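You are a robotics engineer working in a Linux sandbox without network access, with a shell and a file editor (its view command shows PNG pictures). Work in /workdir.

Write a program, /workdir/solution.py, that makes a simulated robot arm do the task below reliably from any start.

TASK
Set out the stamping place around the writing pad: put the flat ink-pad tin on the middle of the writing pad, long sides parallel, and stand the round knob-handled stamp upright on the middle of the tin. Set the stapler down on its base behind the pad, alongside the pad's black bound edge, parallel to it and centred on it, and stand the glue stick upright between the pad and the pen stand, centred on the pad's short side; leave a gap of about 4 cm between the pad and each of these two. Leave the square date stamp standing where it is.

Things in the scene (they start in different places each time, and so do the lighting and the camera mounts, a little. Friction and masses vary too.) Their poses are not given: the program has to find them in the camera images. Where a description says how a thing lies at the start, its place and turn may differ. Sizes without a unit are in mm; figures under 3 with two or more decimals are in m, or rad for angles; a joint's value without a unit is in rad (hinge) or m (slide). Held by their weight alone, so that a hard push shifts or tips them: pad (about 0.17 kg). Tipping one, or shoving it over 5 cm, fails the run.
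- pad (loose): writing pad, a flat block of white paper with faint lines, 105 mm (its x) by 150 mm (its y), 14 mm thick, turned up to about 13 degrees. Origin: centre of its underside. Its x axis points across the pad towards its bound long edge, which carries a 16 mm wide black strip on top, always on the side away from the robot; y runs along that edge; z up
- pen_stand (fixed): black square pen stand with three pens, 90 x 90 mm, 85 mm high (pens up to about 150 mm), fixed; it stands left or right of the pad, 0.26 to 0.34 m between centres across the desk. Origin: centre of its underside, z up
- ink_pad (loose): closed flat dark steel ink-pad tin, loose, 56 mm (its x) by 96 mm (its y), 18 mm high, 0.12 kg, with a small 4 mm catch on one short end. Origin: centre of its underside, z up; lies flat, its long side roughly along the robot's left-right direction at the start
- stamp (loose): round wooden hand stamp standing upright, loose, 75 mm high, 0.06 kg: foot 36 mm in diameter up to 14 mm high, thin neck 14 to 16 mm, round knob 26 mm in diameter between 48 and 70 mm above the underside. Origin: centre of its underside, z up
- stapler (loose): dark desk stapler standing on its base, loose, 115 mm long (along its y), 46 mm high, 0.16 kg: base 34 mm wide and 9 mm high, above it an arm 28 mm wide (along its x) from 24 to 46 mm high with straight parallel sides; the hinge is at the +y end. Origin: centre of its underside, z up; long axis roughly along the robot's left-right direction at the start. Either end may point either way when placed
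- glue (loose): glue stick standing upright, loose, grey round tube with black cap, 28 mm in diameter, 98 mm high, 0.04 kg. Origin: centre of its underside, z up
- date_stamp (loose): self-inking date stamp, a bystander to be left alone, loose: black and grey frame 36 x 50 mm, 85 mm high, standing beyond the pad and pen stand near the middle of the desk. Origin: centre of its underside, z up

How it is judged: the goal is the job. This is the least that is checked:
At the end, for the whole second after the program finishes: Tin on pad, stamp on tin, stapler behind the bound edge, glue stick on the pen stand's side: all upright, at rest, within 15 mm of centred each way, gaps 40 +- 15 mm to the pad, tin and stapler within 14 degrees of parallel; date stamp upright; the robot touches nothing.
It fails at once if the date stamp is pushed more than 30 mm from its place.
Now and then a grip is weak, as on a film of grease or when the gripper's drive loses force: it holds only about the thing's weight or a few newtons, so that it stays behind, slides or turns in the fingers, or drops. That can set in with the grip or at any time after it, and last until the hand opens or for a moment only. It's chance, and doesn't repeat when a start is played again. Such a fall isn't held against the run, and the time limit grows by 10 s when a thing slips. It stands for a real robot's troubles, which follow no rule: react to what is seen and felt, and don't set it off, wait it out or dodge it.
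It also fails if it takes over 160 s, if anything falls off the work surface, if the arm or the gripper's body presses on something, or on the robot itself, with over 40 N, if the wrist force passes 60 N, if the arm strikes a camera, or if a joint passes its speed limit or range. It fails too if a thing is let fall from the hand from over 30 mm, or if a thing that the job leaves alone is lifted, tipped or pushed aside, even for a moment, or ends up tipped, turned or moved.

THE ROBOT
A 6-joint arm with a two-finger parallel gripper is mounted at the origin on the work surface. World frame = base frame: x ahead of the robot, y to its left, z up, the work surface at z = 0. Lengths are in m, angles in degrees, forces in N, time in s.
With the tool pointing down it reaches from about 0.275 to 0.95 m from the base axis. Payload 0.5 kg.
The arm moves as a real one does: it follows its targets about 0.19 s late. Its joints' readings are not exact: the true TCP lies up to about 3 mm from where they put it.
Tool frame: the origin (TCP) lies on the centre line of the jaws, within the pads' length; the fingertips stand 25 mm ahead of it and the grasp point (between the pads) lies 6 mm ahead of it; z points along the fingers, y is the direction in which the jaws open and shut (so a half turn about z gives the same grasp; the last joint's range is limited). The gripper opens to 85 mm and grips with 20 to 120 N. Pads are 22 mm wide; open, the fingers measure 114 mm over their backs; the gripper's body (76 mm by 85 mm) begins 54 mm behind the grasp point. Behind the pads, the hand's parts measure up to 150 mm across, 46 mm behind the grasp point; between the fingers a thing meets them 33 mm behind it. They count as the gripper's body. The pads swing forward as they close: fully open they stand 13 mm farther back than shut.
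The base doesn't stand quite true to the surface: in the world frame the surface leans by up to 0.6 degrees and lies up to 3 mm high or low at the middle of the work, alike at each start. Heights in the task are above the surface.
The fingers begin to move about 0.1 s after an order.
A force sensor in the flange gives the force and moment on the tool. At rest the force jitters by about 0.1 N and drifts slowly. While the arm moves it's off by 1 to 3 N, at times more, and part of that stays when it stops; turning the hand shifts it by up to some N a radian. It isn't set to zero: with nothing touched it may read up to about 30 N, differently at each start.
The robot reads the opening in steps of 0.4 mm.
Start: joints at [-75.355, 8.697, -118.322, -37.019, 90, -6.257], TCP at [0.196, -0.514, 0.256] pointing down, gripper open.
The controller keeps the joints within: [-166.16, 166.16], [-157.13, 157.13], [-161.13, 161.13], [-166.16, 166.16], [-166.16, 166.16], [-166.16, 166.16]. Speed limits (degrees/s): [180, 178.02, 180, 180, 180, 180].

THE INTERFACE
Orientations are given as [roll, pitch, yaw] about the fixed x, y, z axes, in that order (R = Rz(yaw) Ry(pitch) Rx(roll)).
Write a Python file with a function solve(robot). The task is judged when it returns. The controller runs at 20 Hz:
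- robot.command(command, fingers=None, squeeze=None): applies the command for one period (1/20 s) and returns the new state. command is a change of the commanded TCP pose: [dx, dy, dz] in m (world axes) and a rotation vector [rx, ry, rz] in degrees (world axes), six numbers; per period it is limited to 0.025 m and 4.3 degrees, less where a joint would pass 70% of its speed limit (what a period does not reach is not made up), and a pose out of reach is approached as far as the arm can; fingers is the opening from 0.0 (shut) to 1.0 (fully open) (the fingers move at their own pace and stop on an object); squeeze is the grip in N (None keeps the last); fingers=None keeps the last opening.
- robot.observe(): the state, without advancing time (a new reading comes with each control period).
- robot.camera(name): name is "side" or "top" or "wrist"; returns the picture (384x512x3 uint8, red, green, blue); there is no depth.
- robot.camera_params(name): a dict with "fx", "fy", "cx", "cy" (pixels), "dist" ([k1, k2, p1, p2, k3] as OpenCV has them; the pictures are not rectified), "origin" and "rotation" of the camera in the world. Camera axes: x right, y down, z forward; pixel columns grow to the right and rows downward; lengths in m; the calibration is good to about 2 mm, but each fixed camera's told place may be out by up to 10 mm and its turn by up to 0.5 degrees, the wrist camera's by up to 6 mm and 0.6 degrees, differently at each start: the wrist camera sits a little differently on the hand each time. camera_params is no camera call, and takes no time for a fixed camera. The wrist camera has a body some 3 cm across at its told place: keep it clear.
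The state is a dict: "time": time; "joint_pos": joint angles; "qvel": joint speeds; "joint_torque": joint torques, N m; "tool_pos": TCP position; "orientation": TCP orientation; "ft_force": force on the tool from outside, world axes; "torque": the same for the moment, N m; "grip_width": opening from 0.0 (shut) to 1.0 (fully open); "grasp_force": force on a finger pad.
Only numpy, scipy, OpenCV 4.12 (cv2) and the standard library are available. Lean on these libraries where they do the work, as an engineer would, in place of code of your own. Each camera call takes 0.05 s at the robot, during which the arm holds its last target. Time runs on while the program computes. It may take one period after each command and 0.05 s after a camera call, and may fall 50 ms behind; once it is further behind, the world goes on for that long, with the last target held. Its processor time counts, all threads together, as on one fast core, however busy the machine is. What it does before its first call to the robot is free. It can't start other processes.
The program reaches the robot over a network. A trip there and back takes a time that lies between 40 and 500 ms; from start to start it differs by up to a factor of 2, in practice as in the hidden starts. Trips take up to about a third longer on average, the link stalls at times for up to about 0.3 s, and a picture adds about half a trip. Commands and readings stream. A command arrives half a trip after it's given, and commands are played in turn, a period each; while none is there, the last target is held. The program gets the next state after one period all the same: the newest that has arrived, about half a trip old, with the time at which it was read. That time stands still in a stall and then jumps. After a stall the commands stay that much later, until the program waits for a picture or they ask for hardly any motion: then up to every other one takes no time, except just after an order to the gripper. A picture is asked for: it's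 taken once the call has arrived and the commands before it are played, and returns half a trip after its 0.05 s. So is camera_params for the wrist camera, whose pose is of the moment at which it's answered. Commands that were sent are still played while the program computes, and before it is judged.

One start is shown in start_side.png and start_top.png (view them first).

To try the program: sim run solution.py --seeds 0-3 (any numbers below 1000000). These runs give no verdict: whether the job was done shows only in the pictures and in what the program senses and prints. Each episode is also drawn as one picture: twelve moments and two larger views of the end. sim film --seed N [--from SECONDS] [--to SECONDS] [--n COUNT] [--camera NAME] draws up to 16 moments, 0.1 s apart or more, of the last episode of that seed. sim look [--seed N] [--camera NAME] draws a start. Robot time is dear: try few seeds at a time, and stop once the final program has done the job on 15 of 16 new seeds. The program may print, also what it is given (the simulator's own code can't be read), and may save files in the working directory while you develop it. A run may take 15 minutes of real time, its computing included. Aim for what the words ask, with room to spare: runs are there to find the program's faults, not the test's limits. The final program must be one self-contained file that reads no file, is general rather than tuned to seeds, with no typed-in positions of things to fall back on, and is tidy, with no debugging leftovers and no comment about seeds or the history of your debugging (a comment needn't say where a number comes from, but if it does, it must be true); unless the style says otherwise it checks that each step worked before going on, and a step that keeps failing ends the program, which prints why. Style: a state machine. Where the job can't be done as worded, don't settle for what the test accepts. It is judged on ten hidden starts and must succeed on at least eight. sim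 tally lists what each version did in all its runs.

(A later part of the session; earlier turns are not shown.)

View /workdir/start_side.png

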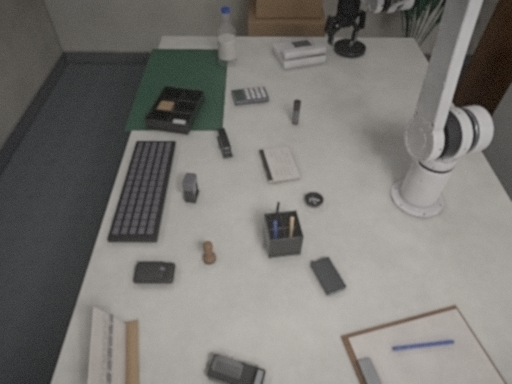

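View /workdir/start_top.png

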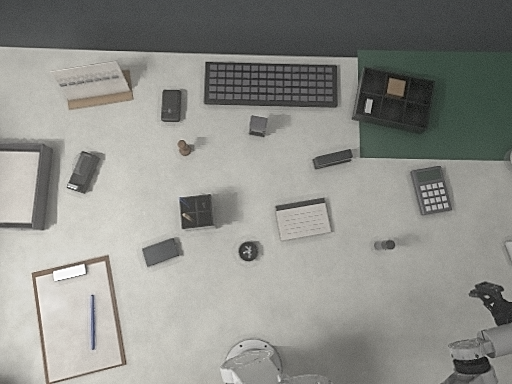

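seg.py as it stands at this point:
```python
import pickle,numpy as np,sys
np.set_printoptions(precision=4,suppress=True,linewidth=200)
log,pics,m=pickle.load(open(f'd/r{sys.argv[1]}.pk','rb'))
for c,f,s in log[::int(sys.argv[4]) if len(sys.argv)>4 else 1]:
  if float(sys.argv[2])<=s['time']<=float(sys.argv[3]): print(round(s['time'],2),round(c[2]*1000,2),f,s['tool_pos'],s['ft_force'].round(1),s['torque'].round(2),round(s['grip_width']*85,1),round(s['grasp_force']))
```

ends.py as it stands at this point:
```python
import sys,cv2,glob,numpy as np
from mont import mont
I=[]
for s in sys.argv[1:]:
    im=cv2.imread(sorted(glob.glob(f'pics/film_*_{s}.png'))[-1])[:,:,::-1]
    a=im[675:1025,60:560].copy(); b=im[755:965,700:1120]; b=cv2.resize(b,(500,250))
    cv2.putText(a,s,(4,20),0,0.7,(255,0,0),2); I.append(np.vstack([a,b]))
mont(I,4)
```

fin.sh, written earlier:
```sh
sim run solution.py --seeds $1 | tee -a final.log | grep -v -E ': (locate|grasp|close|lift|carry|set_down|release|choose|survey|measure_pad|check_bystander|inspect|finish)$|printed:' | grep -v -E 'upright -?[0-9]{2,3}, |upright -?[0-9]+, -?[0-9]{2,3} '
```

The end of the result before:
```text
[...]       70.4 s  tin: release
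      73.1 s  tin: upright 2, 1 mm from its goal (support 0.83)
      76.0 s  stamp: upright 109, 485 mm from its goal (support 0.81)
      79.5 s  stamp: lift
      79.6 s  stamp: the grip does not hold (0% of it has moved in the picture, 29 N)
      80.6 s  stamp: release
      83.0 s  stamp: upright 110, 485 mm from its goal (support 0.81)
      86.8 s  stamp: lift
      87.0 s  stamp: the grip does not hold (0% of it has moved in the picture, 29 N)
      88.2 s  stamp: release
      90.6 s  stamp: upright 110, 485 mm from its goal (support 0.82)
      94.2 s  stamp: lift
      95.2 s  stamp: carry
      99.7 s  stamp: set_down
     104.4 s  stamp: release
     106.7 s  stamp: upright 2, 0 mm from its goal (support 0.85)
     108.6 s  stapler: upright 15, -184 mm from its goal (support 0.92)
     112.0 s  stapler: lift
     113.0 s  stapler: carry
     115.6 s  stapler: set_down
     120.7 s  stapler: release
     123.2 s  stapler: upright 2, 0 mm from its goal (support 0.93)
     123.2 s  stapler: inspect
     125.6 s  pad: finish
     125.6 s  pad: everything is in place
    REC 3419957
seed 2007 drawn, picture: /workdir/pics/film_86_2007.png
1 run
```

```bash
cd /workdir && python3 seg.py 2007 86.6 88.4; python3 seg.py 2007 102.9 104.5 2
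```

```text
86.81 0.0 None [0.5808 0.3419 0.0646] [-1.8 -3.6  4.9] [ 0.07  0.18 -0.04] 24.4 29
86.86 0.0 None [0.5808 0.3419 0.0646] [-1.9 -3.3  4.9] [ 0.08  0.18 -0.03] 24.4 29
86.91 0.57 None [0.5808 0.3419 0.0646] [-1.9 -3.2  5. ] [ 0.08  0.19 -0.03] 24.4 29
86.96 0.0 None [0.5808 0.3419 0.0646] [-1.9 -3.1  5.1] [ 0.09  0.18 -0.03] 24.4 29
87.22 0.0 None [0.5808 0.3419 0.0646] [-2.2 -3.1  4.7] [ 0.08  0.18 -0.03] 24.4 29
87.27 0.0 None [0.5808 0.3419 0.0646] [-2.1 -3.1  4.8] [ 0.08  0.18 -0.04] 24.4 29
87.32 0.0 None [0.5808 0.3419 0.0646] [-2.  -3.3  4.9] [ 0.08  0.19 -0.03] 24.4 29
87.37 0.0 None [0.5808 0.3419 0.0646] [-2.2 -3.1  4.8] [ 0.07  0.19 -0.03] 24.4 29
87.42 -0.25 None [0.5808 0.3419 0.0646] [-2.  -3.4  5.1] [ 0.08  0.18 -0.03] 24.4 29
87.47 -0.25 None [0.5808 0.3419 0.0646] [-2.3 -3.3  5. ] [ 0.08  0.19 -0.03] 24.4 29
87.52 -0.25 None [0.5808 0.3419 0.0646] [-1.9 -3.3  4.7] [ 0.08  0.19 -0.03] 24.4 29
87.57 -0.25 None [0.5808 0.3419 0.0646] [-2.1 -3.2  4.7] [ 0.07  0.19 -0.02] 24.4 29
87.62 -0.25 None [0.5808 0.3419 0.0646] [-1.6 -3.2  4.9] [ 0.07  0.16 -0.03] 24.4 29
87.67 -0.25 None [0.5808 0.3419 0.0646] [-1.7 -3.1  5.5] [ 0.09  0.13 -0.03] 24.4 29
87.72 -0.07 None [0.5808 0.3419 0.0646] [-1.9 -3.4  5.1] [ 0.1   0.12 -0.03] 24.4 29
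87.77 0.0 None [0.5808 0.3419 0.0646] [-1.7 -3.3  5.4] [ 0.09  0.14 -0.04] 24.4 29
87.82 0.0 None [0.5808 0.3419 0.0646] [-1.7 -3.3  5.2] [ 0.09  0.14 -0.02] 24.4 29
87.87 0.0 None [0.5808 0.3419 0.0646] [-1.9 -3.2  6.5] [ 0.07  0.2  -0.03] 24.4 30
87.92 0.0 None [0.5809 0.3419 0.0646] [-2.1 -3.7  9.9] [ 0.02  0.26 -0.03] 24.4 30
87.97 1.88 None [0.5809 0.3419 0.0646] [-2.1 -3.7 10. ] [ 0.01  0.26 -0.04] 24.4 30
88.02 0.0 None [0.5809 0.3419 0.0646] [-2.2 -3.5  9.8] [ 0.02  0.27 -0.03] 24.4 30
88.07 0.0 None [0.5809 0.3419 0.0646] [-2.2 -3.8 10.1] [ 0.01  0.26 -0.04] 24.4 30
88.12 0.0 None [0.5809 0.3419 0.0646] [-2.1 -3.6 10.1] [ 0.02  0.26 -0.03] 24.4 30
88.17 0.0 None [0.5809 0.3419 0.0646] [-2.4 -3.8 10. ] [ 0.    0.26 -0.03] 24.4 30
88.22 0.0 None [0.5809 0.3419 0.0646] [-2.5 -3.7 10. ] [ 0.01  0.27 -0.03] 24.4 30
88.27 0.0 0.6117647058823529 [0.5809 0.3419 0.0646] [-2.2 -3.5 10.2] [ 0.02  0.26 -0.04] 24.4 30
88.32 0.0 0.6117647058823529 [0.5809 0.3419 0.0646] [-2.2 -3.7  9.8] [ 0.02  0.26 -0.04] 24.4 30
88.37 0.0 0.6117647058823529 [0.5809 0.3419 0.0646] [-2.2 -3.7  9.9] [ 0.02  0.26 -0.04] 24.4 30
102.97 -0.25 None [ 0.4707 -0.1432  0.1019] [-0.8 -3.   1.9] [ 0.13 -0.06 -0.04] 24.4 29
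103.07 -0.25 None [ 0.4707 -0.1432  0.1014] [-1.1 -3.1  2.2] [ 0.12 -0.06 -0.03] 24.4 29
103.17 -0.25 None [ 0.4707 -0.1432  0.1009] [-1.4 -3.   1.8] [ 0.12 -0.07 -0.03] 24.4 29
103.27 -0.25 None [ 0.4707 -0.1432  0.1004] [-1.  -2.7  1.9] [ 0.12 -0.07 -0.03] 24.4 29
103.37 -0.25 None [ 0.4707 -0.1432  0.0999] [-0.9 -3.   2.1] [ 0.12 -0.08 -0.04] 24.4 29
103.47 -0.25 None [ 0.4707 -0.1432  0.0994] [-1.  -2.7  2.2] [ 0.13 -0.07 -0.03] 24.4 29
103.57 -0.25 None [ 0.4707 -0.1432  0.0989] [-0.8 -3.   2.1] [ 0.11 -0.07 -0.03] 24.4 29
103.67 -0.25 None [ 0.4707 -0.1432  0.0984] [-1.2 -3.1  1.9] [ 0.12 -0.07 -0.04] 24.4 29
103.77 -0.25 None [ 0.4707 -0.1432  0.0979] [-1.1 -2.9  1.9] [ 0.11 -0.06 -0.04] 24.4 29
103.87 -0.25 None [ 0.4707 -0.1432  0.0974] [-0.9 -2.8  1.6] [ 0.11 -0.06 -0.03] 24.4 29
103.97 -0.25 None [ 0.4707 -0.1432  0.0969] [-0.8 -3.1  1.7] [ 0.11 -0.06 -0.03] 24.4 29
104.07 -0.25 None [ 0.4709 -0.1433  0.0967] [-3.4 -2.7  7. ] [ 0.19  0.4  -0.03] 24.4 30
104.17 0.0 None [ 0.4712 -0.1434  0.0966] [-4.3 -2.2 10.7] [ 0.33  0.6  -0.04] 24.4 30
104.27 0.0 None [ 0.4713 -0.1434  0.0966] [-4.4 -1.8 11.6] [ 0.36  0.66 -0.04] 24.4 31
104.37 0.0 None [ 0.4713 -0.1434  0.0966] [-4.5 -1.8 11.8] [ 0.35  0.67 -0.03] 24.4 31
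104.47 0.0 0.6117647058823529 [ 0.4713 -0.1434  0.0966] [-4.4 -1.8 11.9] [ 0.36  0.67 -0.03] 24.4 31
```

```bash
cd /workdir && awk 'length>100{print FILENAME": "FNR}' solution.py; sh fin.sh 3000-3007 | grep -v drawn; sim tally solution.py | tail -1
```

```text
seed 3000: ran (97.43 s, 2.07 s of it while the program computed)
  peaks (forces smoothed over 0.04 s; joint_speed as a share of its limit): {'wrist_N': 14.7, 'joint_speed': 0.38}
      30.9 s  glue: upright 1, -0 mm from its goal (support 0.76)
      50.8 s  tin: upright 1, -1 mm from its goal (support 0.84)
      71.6 s  stamp: upright 1, 0 mm from its goal (support 0.89)
      93.3 s  stapler: upright 1, 0 mm from its goal (support 0.83)
      95.8 s  pad: everything is in place
seed 3001: ran (94.12 s, 2.08 s of it while the program computed)
  peaks (forces smoothed over 0.04 s; joint_speed as a share of its limit): {'wrist_N': 21.91, 'joint_speed': 0.38}
      31.9 s  glue: upright 2, -2 mm from its goal (support 0.73)
      55.1 s  tin: upright 2, -2 mm from its goal (support 0.87)
      71.0 s  stamp: upright 1, -0 mm from its goal (support 0.90)
      90.0 s  stapler: upright 2, -1 mm from its goal (support 0.90)
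      92.5 s  pad: everything is in place
seed 3002: ran (89.88 s, 2.09 s of it while the program computed)
  peaks (forces smoothed over 0.04 s; joint_speed as a share of its limit): {'wrist_N': 13.34, 'joint_speed': 0.38}
      29.5 s  glue: upright 0, -2 mm from its goal (support 0.70)
      48.3 s  stapler: upright 2, 0 mm from its goal (support 0.85)
      70.8 s  tin: upright 2, -1 mm from its goal (support 0.86)
      86.1 s  stamp: upright -0, -1 mm from its goal (support 0.82)
      88.3 s  pad: everything is in place
seed 3003: ran (98.71 s, 2.14 s of it while the program computed)
  peaks (forces smoothed over 0.04 s; joint_speed as a share of its limit): {'wrist_N': 11.41, 'joint_speed': 0.5}
      35.1 s  glue: upright 1, -1 mm from its goal (support 0.78)
      55.1 s  tin: upright 2, -0 mm from its goal (support 0.77)
      71.7 s  stamp: upright 0, -1 mm from its goal (support 0.80)
      94.8 s  stapler: upright 2, 1 mm from its goal (support 0.84)
      97.2 s  pad: everything is in place
seed 3004: ran (107.54 s, 3.07 s of it while the program computed)
  peaks (forces smoothed over 0.04 s; joint_speed as a share of its limit): {'wrist_N': 20.6, 'joint_speed': 0.37}
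      34.8 s  tin: upright 1, 1 mm from its goal (support 0.84)
      42.9 s  stamp: the grip has weakened; setting it down on the way
      44.0 s  stamp: lost
      44.6 s  stamp: search
      48.3 s  stamp: identify
      69.0 s  stamp: upright 1, 1 mm from its goal (support 0.80)
      86.7 s  glue: upright 1, 2 mm from its goal (support 0.68)
     103.4 s  stapler: upright 1, 1 mm from its goal (support 0.91)
     106.0 s  pad: everything is in place
seed 3005: ran (101.14 s, 1.92 s of it while the program computed)
  peaks (forces smoothed over 0.04 s; joint_speed as a share of its limit): {'wrist_N': 15.53, 'joint_speed': 0.37}
      36.0 s  glue: upright 1, -1 mm from its goal (support 0.72)
      57.7 s  tin: upright 1, 0 mm from its goal (support 0.70)
      73.6 s  stamp: upright 1, 1 mm from its goal (support 0.80)
      97.0 s  stapler: upright 1, 2 mm from its goal (support 0.86)
      99.5 s  pad: everything is in place
seed 3006: ran (92.97 s, 1.33 s of it while the program computed)
  peaks (forces smoothed over 0.04 s; joint_speed as a share of its limit): {'wrist_N': 15.74, 'joint_speed': 0.38}
      31.0 s  glue: upright 2, -1 mm from its goal (support 0.76)
      52.5 s  tin: upright 1, 0 mm from its goal (support 0.84)
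      71.8 s  stamp: upright 2, 0 mm from its goal (support 0.91)
      88.8 s  stapler: upright 2, 0 mm from its goal (support 0.93)
      91.3 s  pad: everything is in place
seed 3007: ran (95.84 s, 2.22 s of it while the program computed)
  peaks (forces smoothed over 0.04 s; joint_speed as a share of its limit): {'wrist_N': 23.42, 'joint_speed': 0.45}
      35.1 s  tin: upright 1, 0 mm from its goal (support 0.78)
      41.5 s  glue: weak grip (1 N); taking hold again
      54.2 s  glue: upright 0, 0 mm from its goal (support 0.67)
      72.5 s  stapler: upright 0, -0 mm from its goal (support 0.78)
      92.2 s  stamp: upright 0, 1 mm from its goal (support 0.80)
      94.2 s  pad: everything is in place
8 run
version 20, solution.py as it stands: 8 runs, on seeds 3000-3007; peak wrist force 23 N, highest fall 11 mm, largest shift of a thing to be left alone 0 mm
```

```bash
cd /workdir && sh fin.sh 3008-3015 | grep -v drawn; sim tally solution.py | tail -4; python3 ends.py $(seq 3000 3015); sim film --seed 3004 --from 41 --to 45.5 --n 12 --camera wrist;  cp $(ls -t pics/part_*_3004.png | head -1) a.png; awk '/^seed 3004: /,/^seed 3005/' final.log | sed -n 17,36p
```

View /workdir/m.png

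View /workdir/a.png

```text
seed 3008: ran (90.53 s, 1.43 s of it while the program computed)
  peaks (forces smoothed over 0.04 s; joint_speed as a share of its limit): {'wrist_N': 22.07, 'joint_speed': 0.47}
      31.2 s  glue: upright 1, -1 mm from its goal (support 0.74)
      52.5 s  tin: upright 1, 1 mm from its goal (support 0.86)
      67.7 s  stamp: upright 1, -1 mm from its goal (support 0.86)
      86.5 s  stapler: upright 1, 2 mm from its goal (support 0.87)
      89.0 s  pad: everything is in place
seed 3009: ran (96.12 s, 2.08 s of it while the program computed)
  peaks (forces smoothed over 0.04 s; joint_speed as a share of its limit): {'wrist_N': 11.79, 'joint_speed': 0.4}
      31.4 s  glue: upright 2, -0 mm from its goal (support 0.77)
      55.1 s  tin: upright 1, 2 mm from its goal (support 0.80)
      71.0 s  stamp: upright 1, 1 mm from its goal (support 0.83)
      92.2 s  stapler: upright 0, 0 mm from its goal (support 0.88)
      94.6 s  pad: everything is in place
seed 3010: ran (95.77 s, 2.06 s of it while the program computed)
  peaks (forces smoothed over 0.04 s; joint_speed as a share of its limit): {'wrist_N': 16.83, 'joint_speed': 0.38}
      30.6 s  glue: upright 1, 0 mm from its goal (support 0.72)
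      51.1 s  tin: upright 2, 0 mm from its goal (support 0.65)
      69.9 s  stamp: upright 2, 0 mm from its goal (support 0.84)
      91.8 s  stapler: upright 2, -1 mm from its goal (support 0.86)
      94.2 s  pad: everything is in place
seed 3011: ran (106.27 s, 1.92 s of it while the program computed)
  peaks (forces smoothed over 0.04 s; joint_speed as a share of its limit): {'wrist_N': 14.72, 'joint_speed': 0.37}
      21.4 s  glue: the grip does not hold (4% of it has moved in the picture, 3 N)
      40.2 s  glue: upright 1, -0 mm from its goal (support 0.71)
      62.6 s  stapler: upright 1, 0 mm from its goal (support 0.84)
      83.1 s  tin: upright -1, 0 mm from its goal (support 0.80)
     102.5 s  stamp: upright -1, -0 mm from its goal (support 0.76)
     104.7 s  pad: everything is in place
seed 3012: ran (92.1 s, 2.02 s of it while the program computed)
  peaks (forces smoothed over 0.04 s; joint_speed as a share of its limit): {'wrist_N': 12.64, 'joint_speed': 0.43}
      34.0 s  tin: upright 1, -0 mm from its goal (support 0.86)
      49.5 s  stamp: upright 0, -0 mm from its goal (support 0.91)
      69.5 s  glue: upright 1, -0 mm from its goal (support 0.65)
      88.1 s  stapler: upright 2, 1 mm from its goal (support 0.89)
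      90.5 s  pad: everything is in place
seed 3013: ran (102.41 s, 1.88 s of it while the program computed)
  peaks (forces smoothed over 0.04 s; joint_speed as a share of its limit): {'wrist_N': 21.96, 'joint_speed': 0.37}
      19.8 s  glue: the grip does not hold (0% of it has moved in the picture, 5 N)
      38.0 s  glue: upright 1, -1 mm from its goal (support 0.64)
      59.6 s  tin: upright 2, -0 mm from its goal (support 0.81)
      79.9 s  stamp: upright 1, 0 mm from its goal (support 0.84)
      98.3 s  stapler: upright 2, 1 mm from its goal (support 0.79)
     100.8 s  pad: everything is in place
seed 3014: ran (94.02 s, 1.76 s of it while the program computed)
  peaks (forces smoothed over 0.04 s; joint_speed as a share of its limit): {'wrist_N': 19.66, 'joint_speed': 0.38}
      32.8 s  tin: upright 1, -1 mm from its goal (support 0.82)
      48.3 s  stamp: upright 1, -1 mm from its goal (support 0.85)
      69.9 s  glue: upright 1, -1 mm from its goal (support 0.61)
      90.0 s  stapler: upright 2, -1 mm from its goal (support 0.84)
      92.5 s  pad: everything is in place
seed 3015: stopped at 91.65 s: the force at the wrist passed 60 N (91.65 s, 2.27 s of it while the program computed)
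  peaks (forces smoothed over 0.04 s; joint_speed as a share of its limit): {'wrist_N': 60.83, 'joint_speed': 0.4}
      33.4 s  tin: upright 2, -0 mm from its goal (support 0.83)
      52.6 s  stamp: upright 1, -0 mm from its goal (support 0.93)
      59.0 s  glue: not seen here (support 0.09)
      64.3 s  glue: not seen here (support 0.24)
      69.7 s  glue: not seen here (support 0.18)
      69.7 s  glue: search
      74.6 s  glue: identify
      82.7 s  glue: lying -330, 506 mm from its goal (support 0.44)
8 run
version 17, dev.py: 3 runs, on seeds 1007-1008,1010; peak wrist force 18 N, highest fall 0 mm, largest shift of a thing to be left alone 0 mm
version 18, solution.py: 8 runs, on seeds 2000-2007; peak wrist force 20 N, highest fall 2 mm, largest shift of a thing to be left alone 0 mm
version 19, dev.py: 1 runs, on seeds 2007; peak wrist force 26 N, highest fall 0 mm, largest shift of a thing to be left alone 0 mm
version 20, solution.py as it stands: 16 runs, on seeds 3000-3015; peak wrist force 61 N, highest fall 11 mm, largest shift of a thing to be left alone 0 mm
picture: /workdir/pics/part_48_3004.png
      34.8 s  tin: upright 1, 1 mm from its goal (support 0.84)
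      34.8 s  tin: choose
      37.4 s  stamp: locate
      37.4 s  stamp: upright -163, -429 mm from its goal (support 0.86)
      37.4 s  stamp: grasp
      40.2 s  stamp: close
      41.0 s  stamp: lift
      42.0 s  stamp: carry
      42.9 s  stamp: the grip has weakened; setting it down on the way
      42.9 s  stamp: set_down
      44.0 s  stamp: lost
      44.6 s  stamp: search
      48.3 s  stamp: identify
      53.1 s  stamp: locate
      53.1 s  stamp: upright -162, -430 mm from its goal (support 0.79)
      53.1 s  stamp: grasp
      55.9 s  stamp: close
      56.6 s  stamp: lift
      57.6 s  stamp: carry
      61.9 s  stamp: set_down
```

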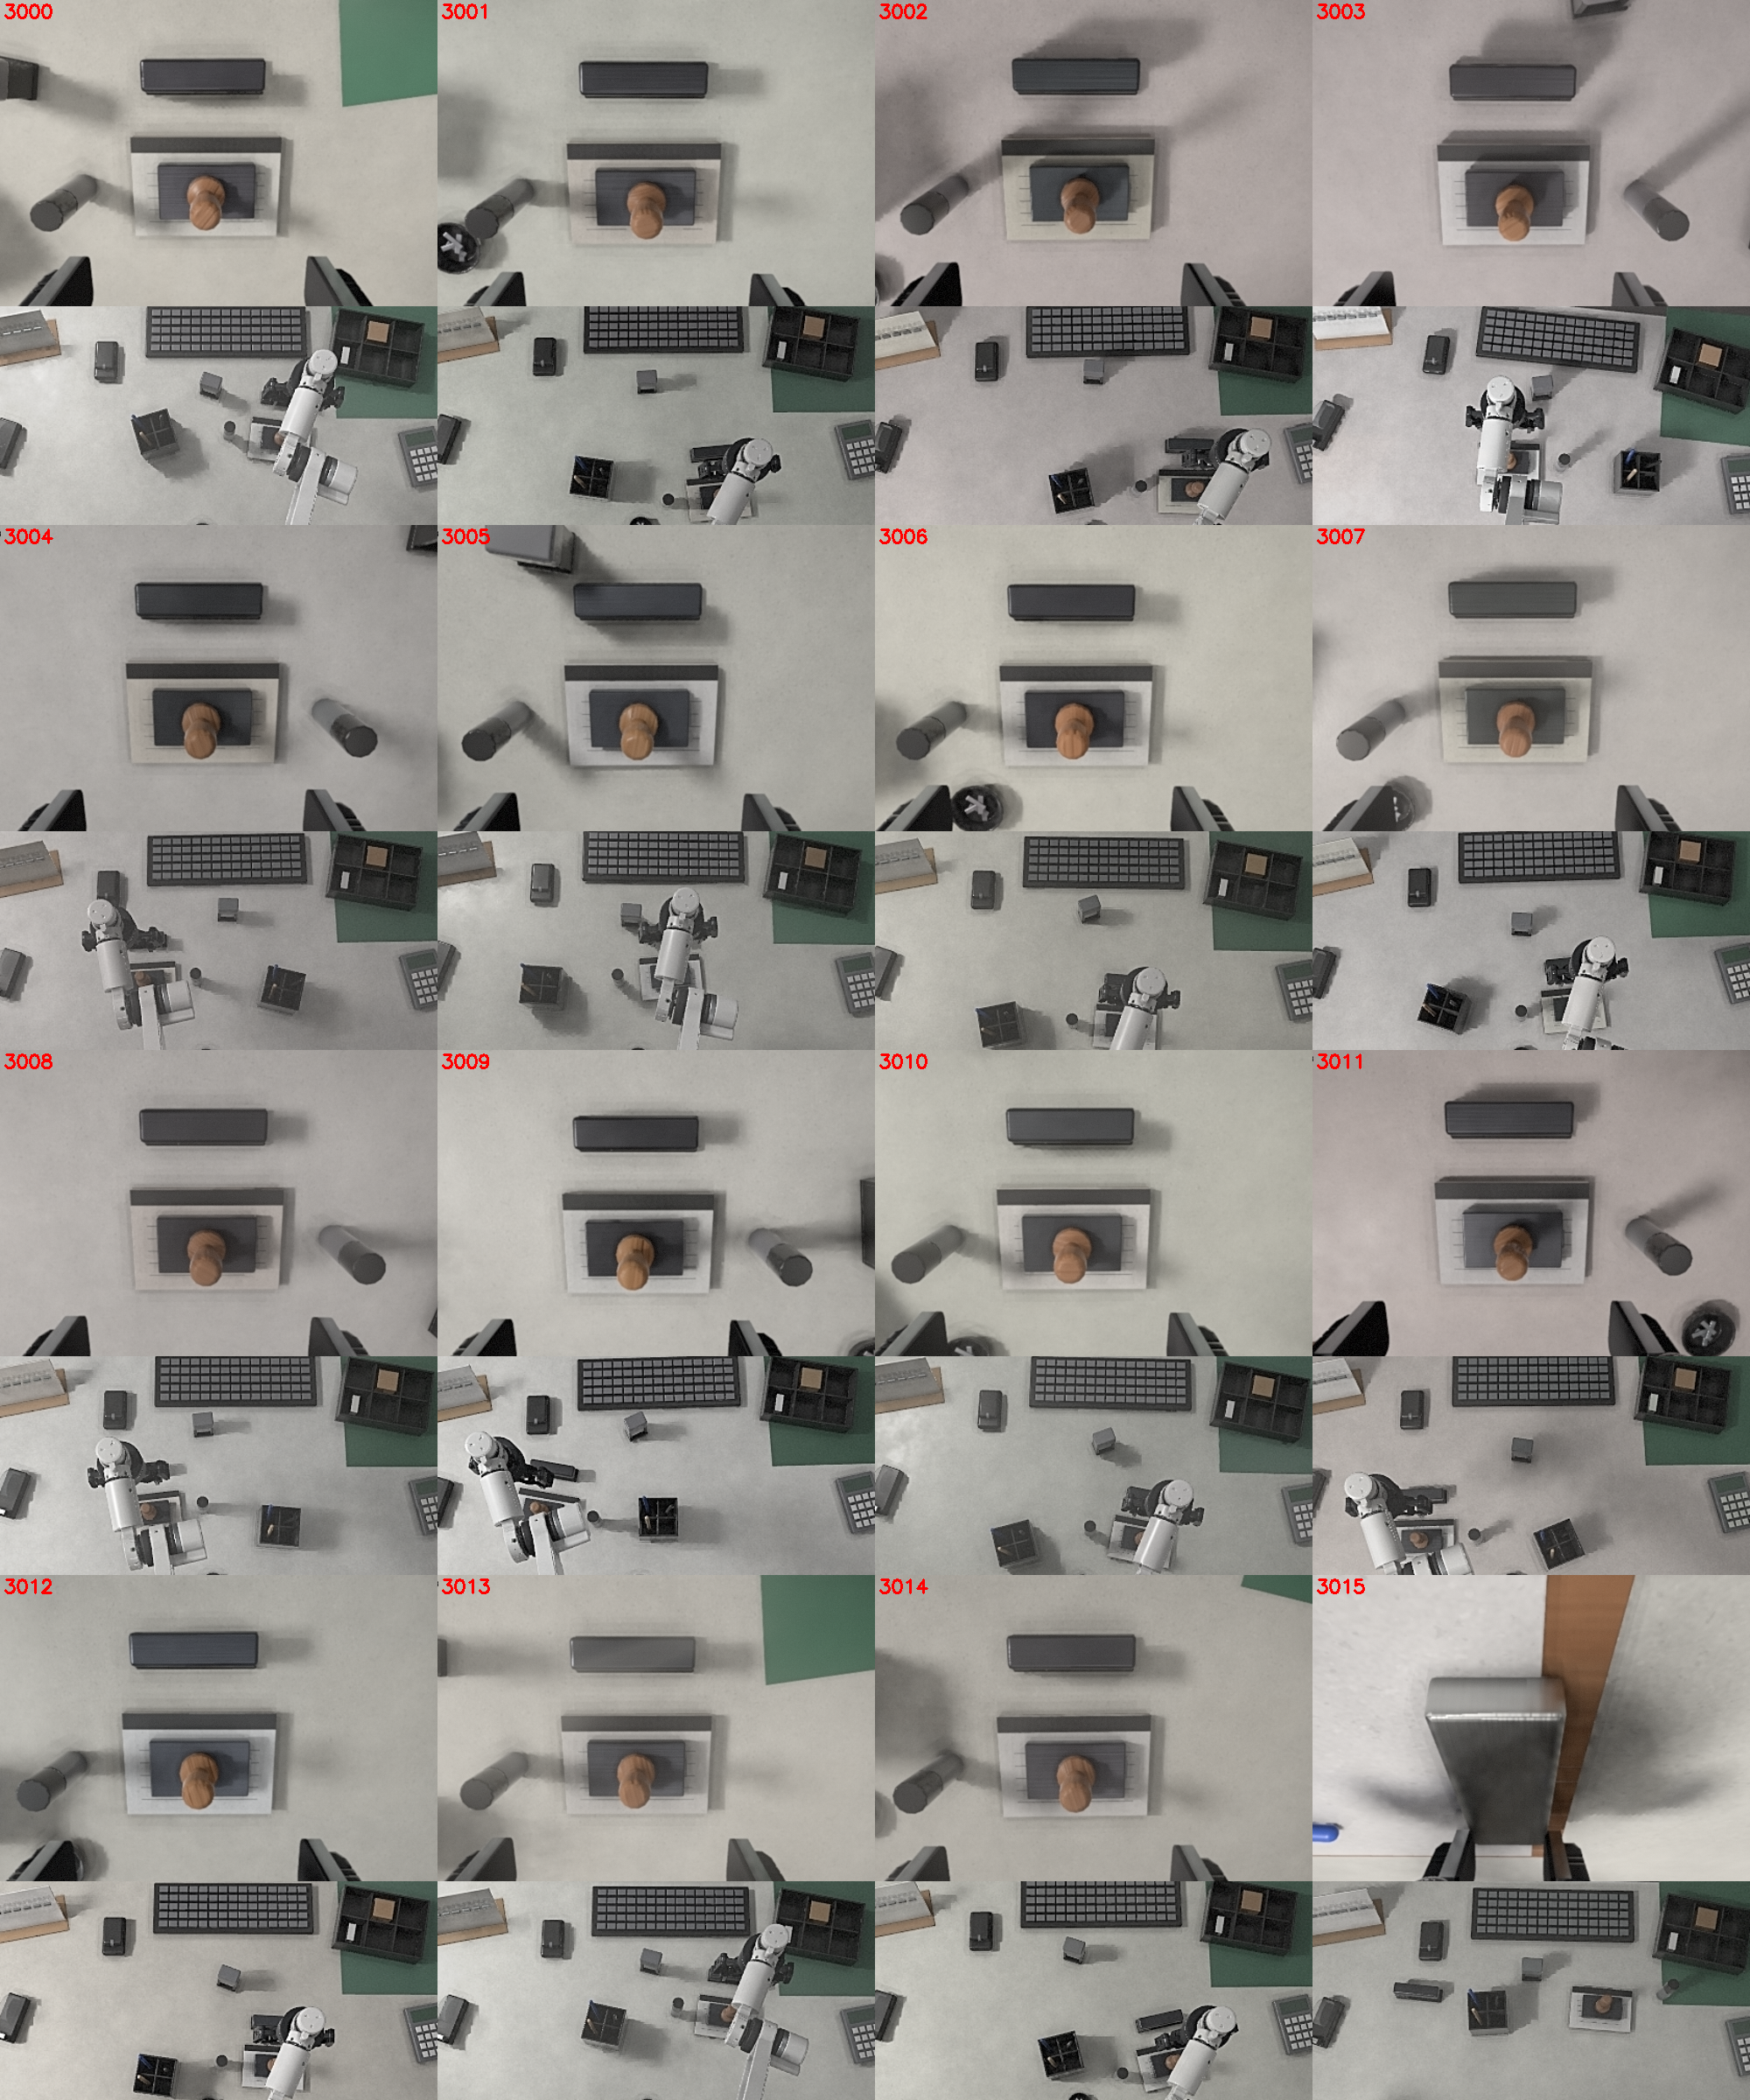

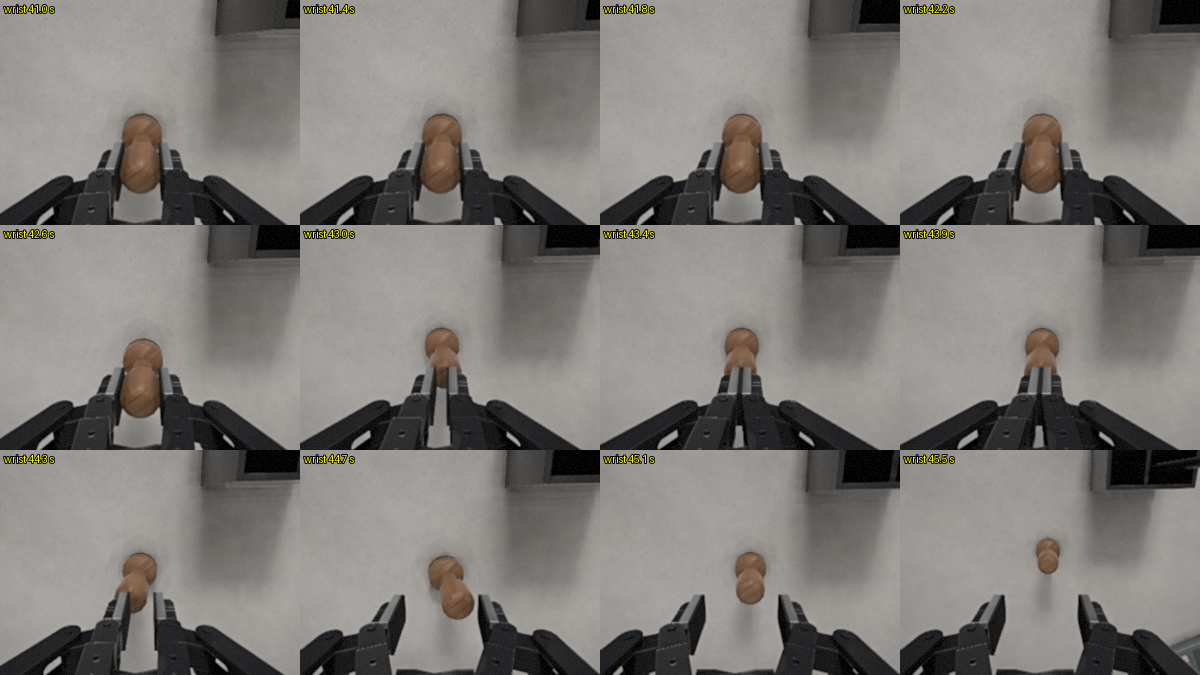

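```bash
cd /workdir && awk '/^seed 3015: /,/drawn/' final.log | tail -14; sim film --seed 3015 --from 0 --to 91.5 --n 2 --camera top; cp $(ls -t pics/part_*_3015.png | head -1) a.png; grep -c 'NOT AS WORDED' <(awk '/^seed 3000: /,0' final.log); grep -n -i -E 'seed|debug|todo|open\(' solution.py; wc -l solution.py; sim tally solution.py | tail -1
```

View /workdir/a.png

```text
      56.0 s  glue: locate
      59.0 s  glue: not seen here (support 0.09)
      59.0 s  glue: locate
      64.3 s  glue: not seen here (support 0.24)
      64.3 s  glue: locate
      69.7 s  glue: not seen here (support 0.18)
      69.7 s  glue: search
      74.6 s  glue: identify
      81.8 s  glue: locate
      82.7 s  glue: lying -330, 506 mm from its goal (support 0.44)
      82.7 s  glue: grasp
      90.3 s  glue: close
      91.0 s  glue: lift
seed 3008 drawn, picture: /workdir/pics/film_102_3008.png
picture: /workdir/pics/part_49_3015.png
0
1252 solution.py
version 20, solution.py as it stands: 16 runs, on seeds 3000-3015; peak wrist force 61 N, highest fall 11 mm, largest shift of a thing to be left alone 0 mm
```

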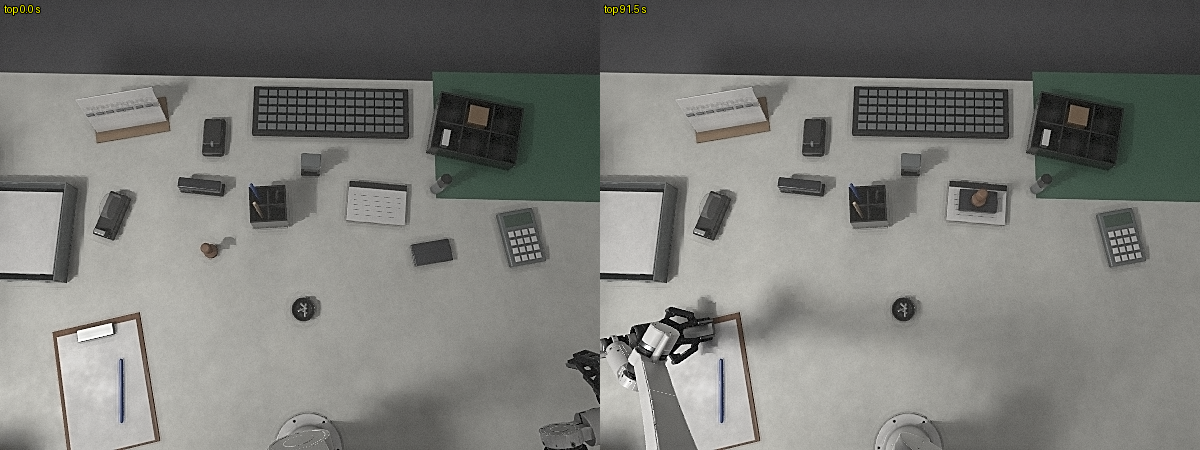

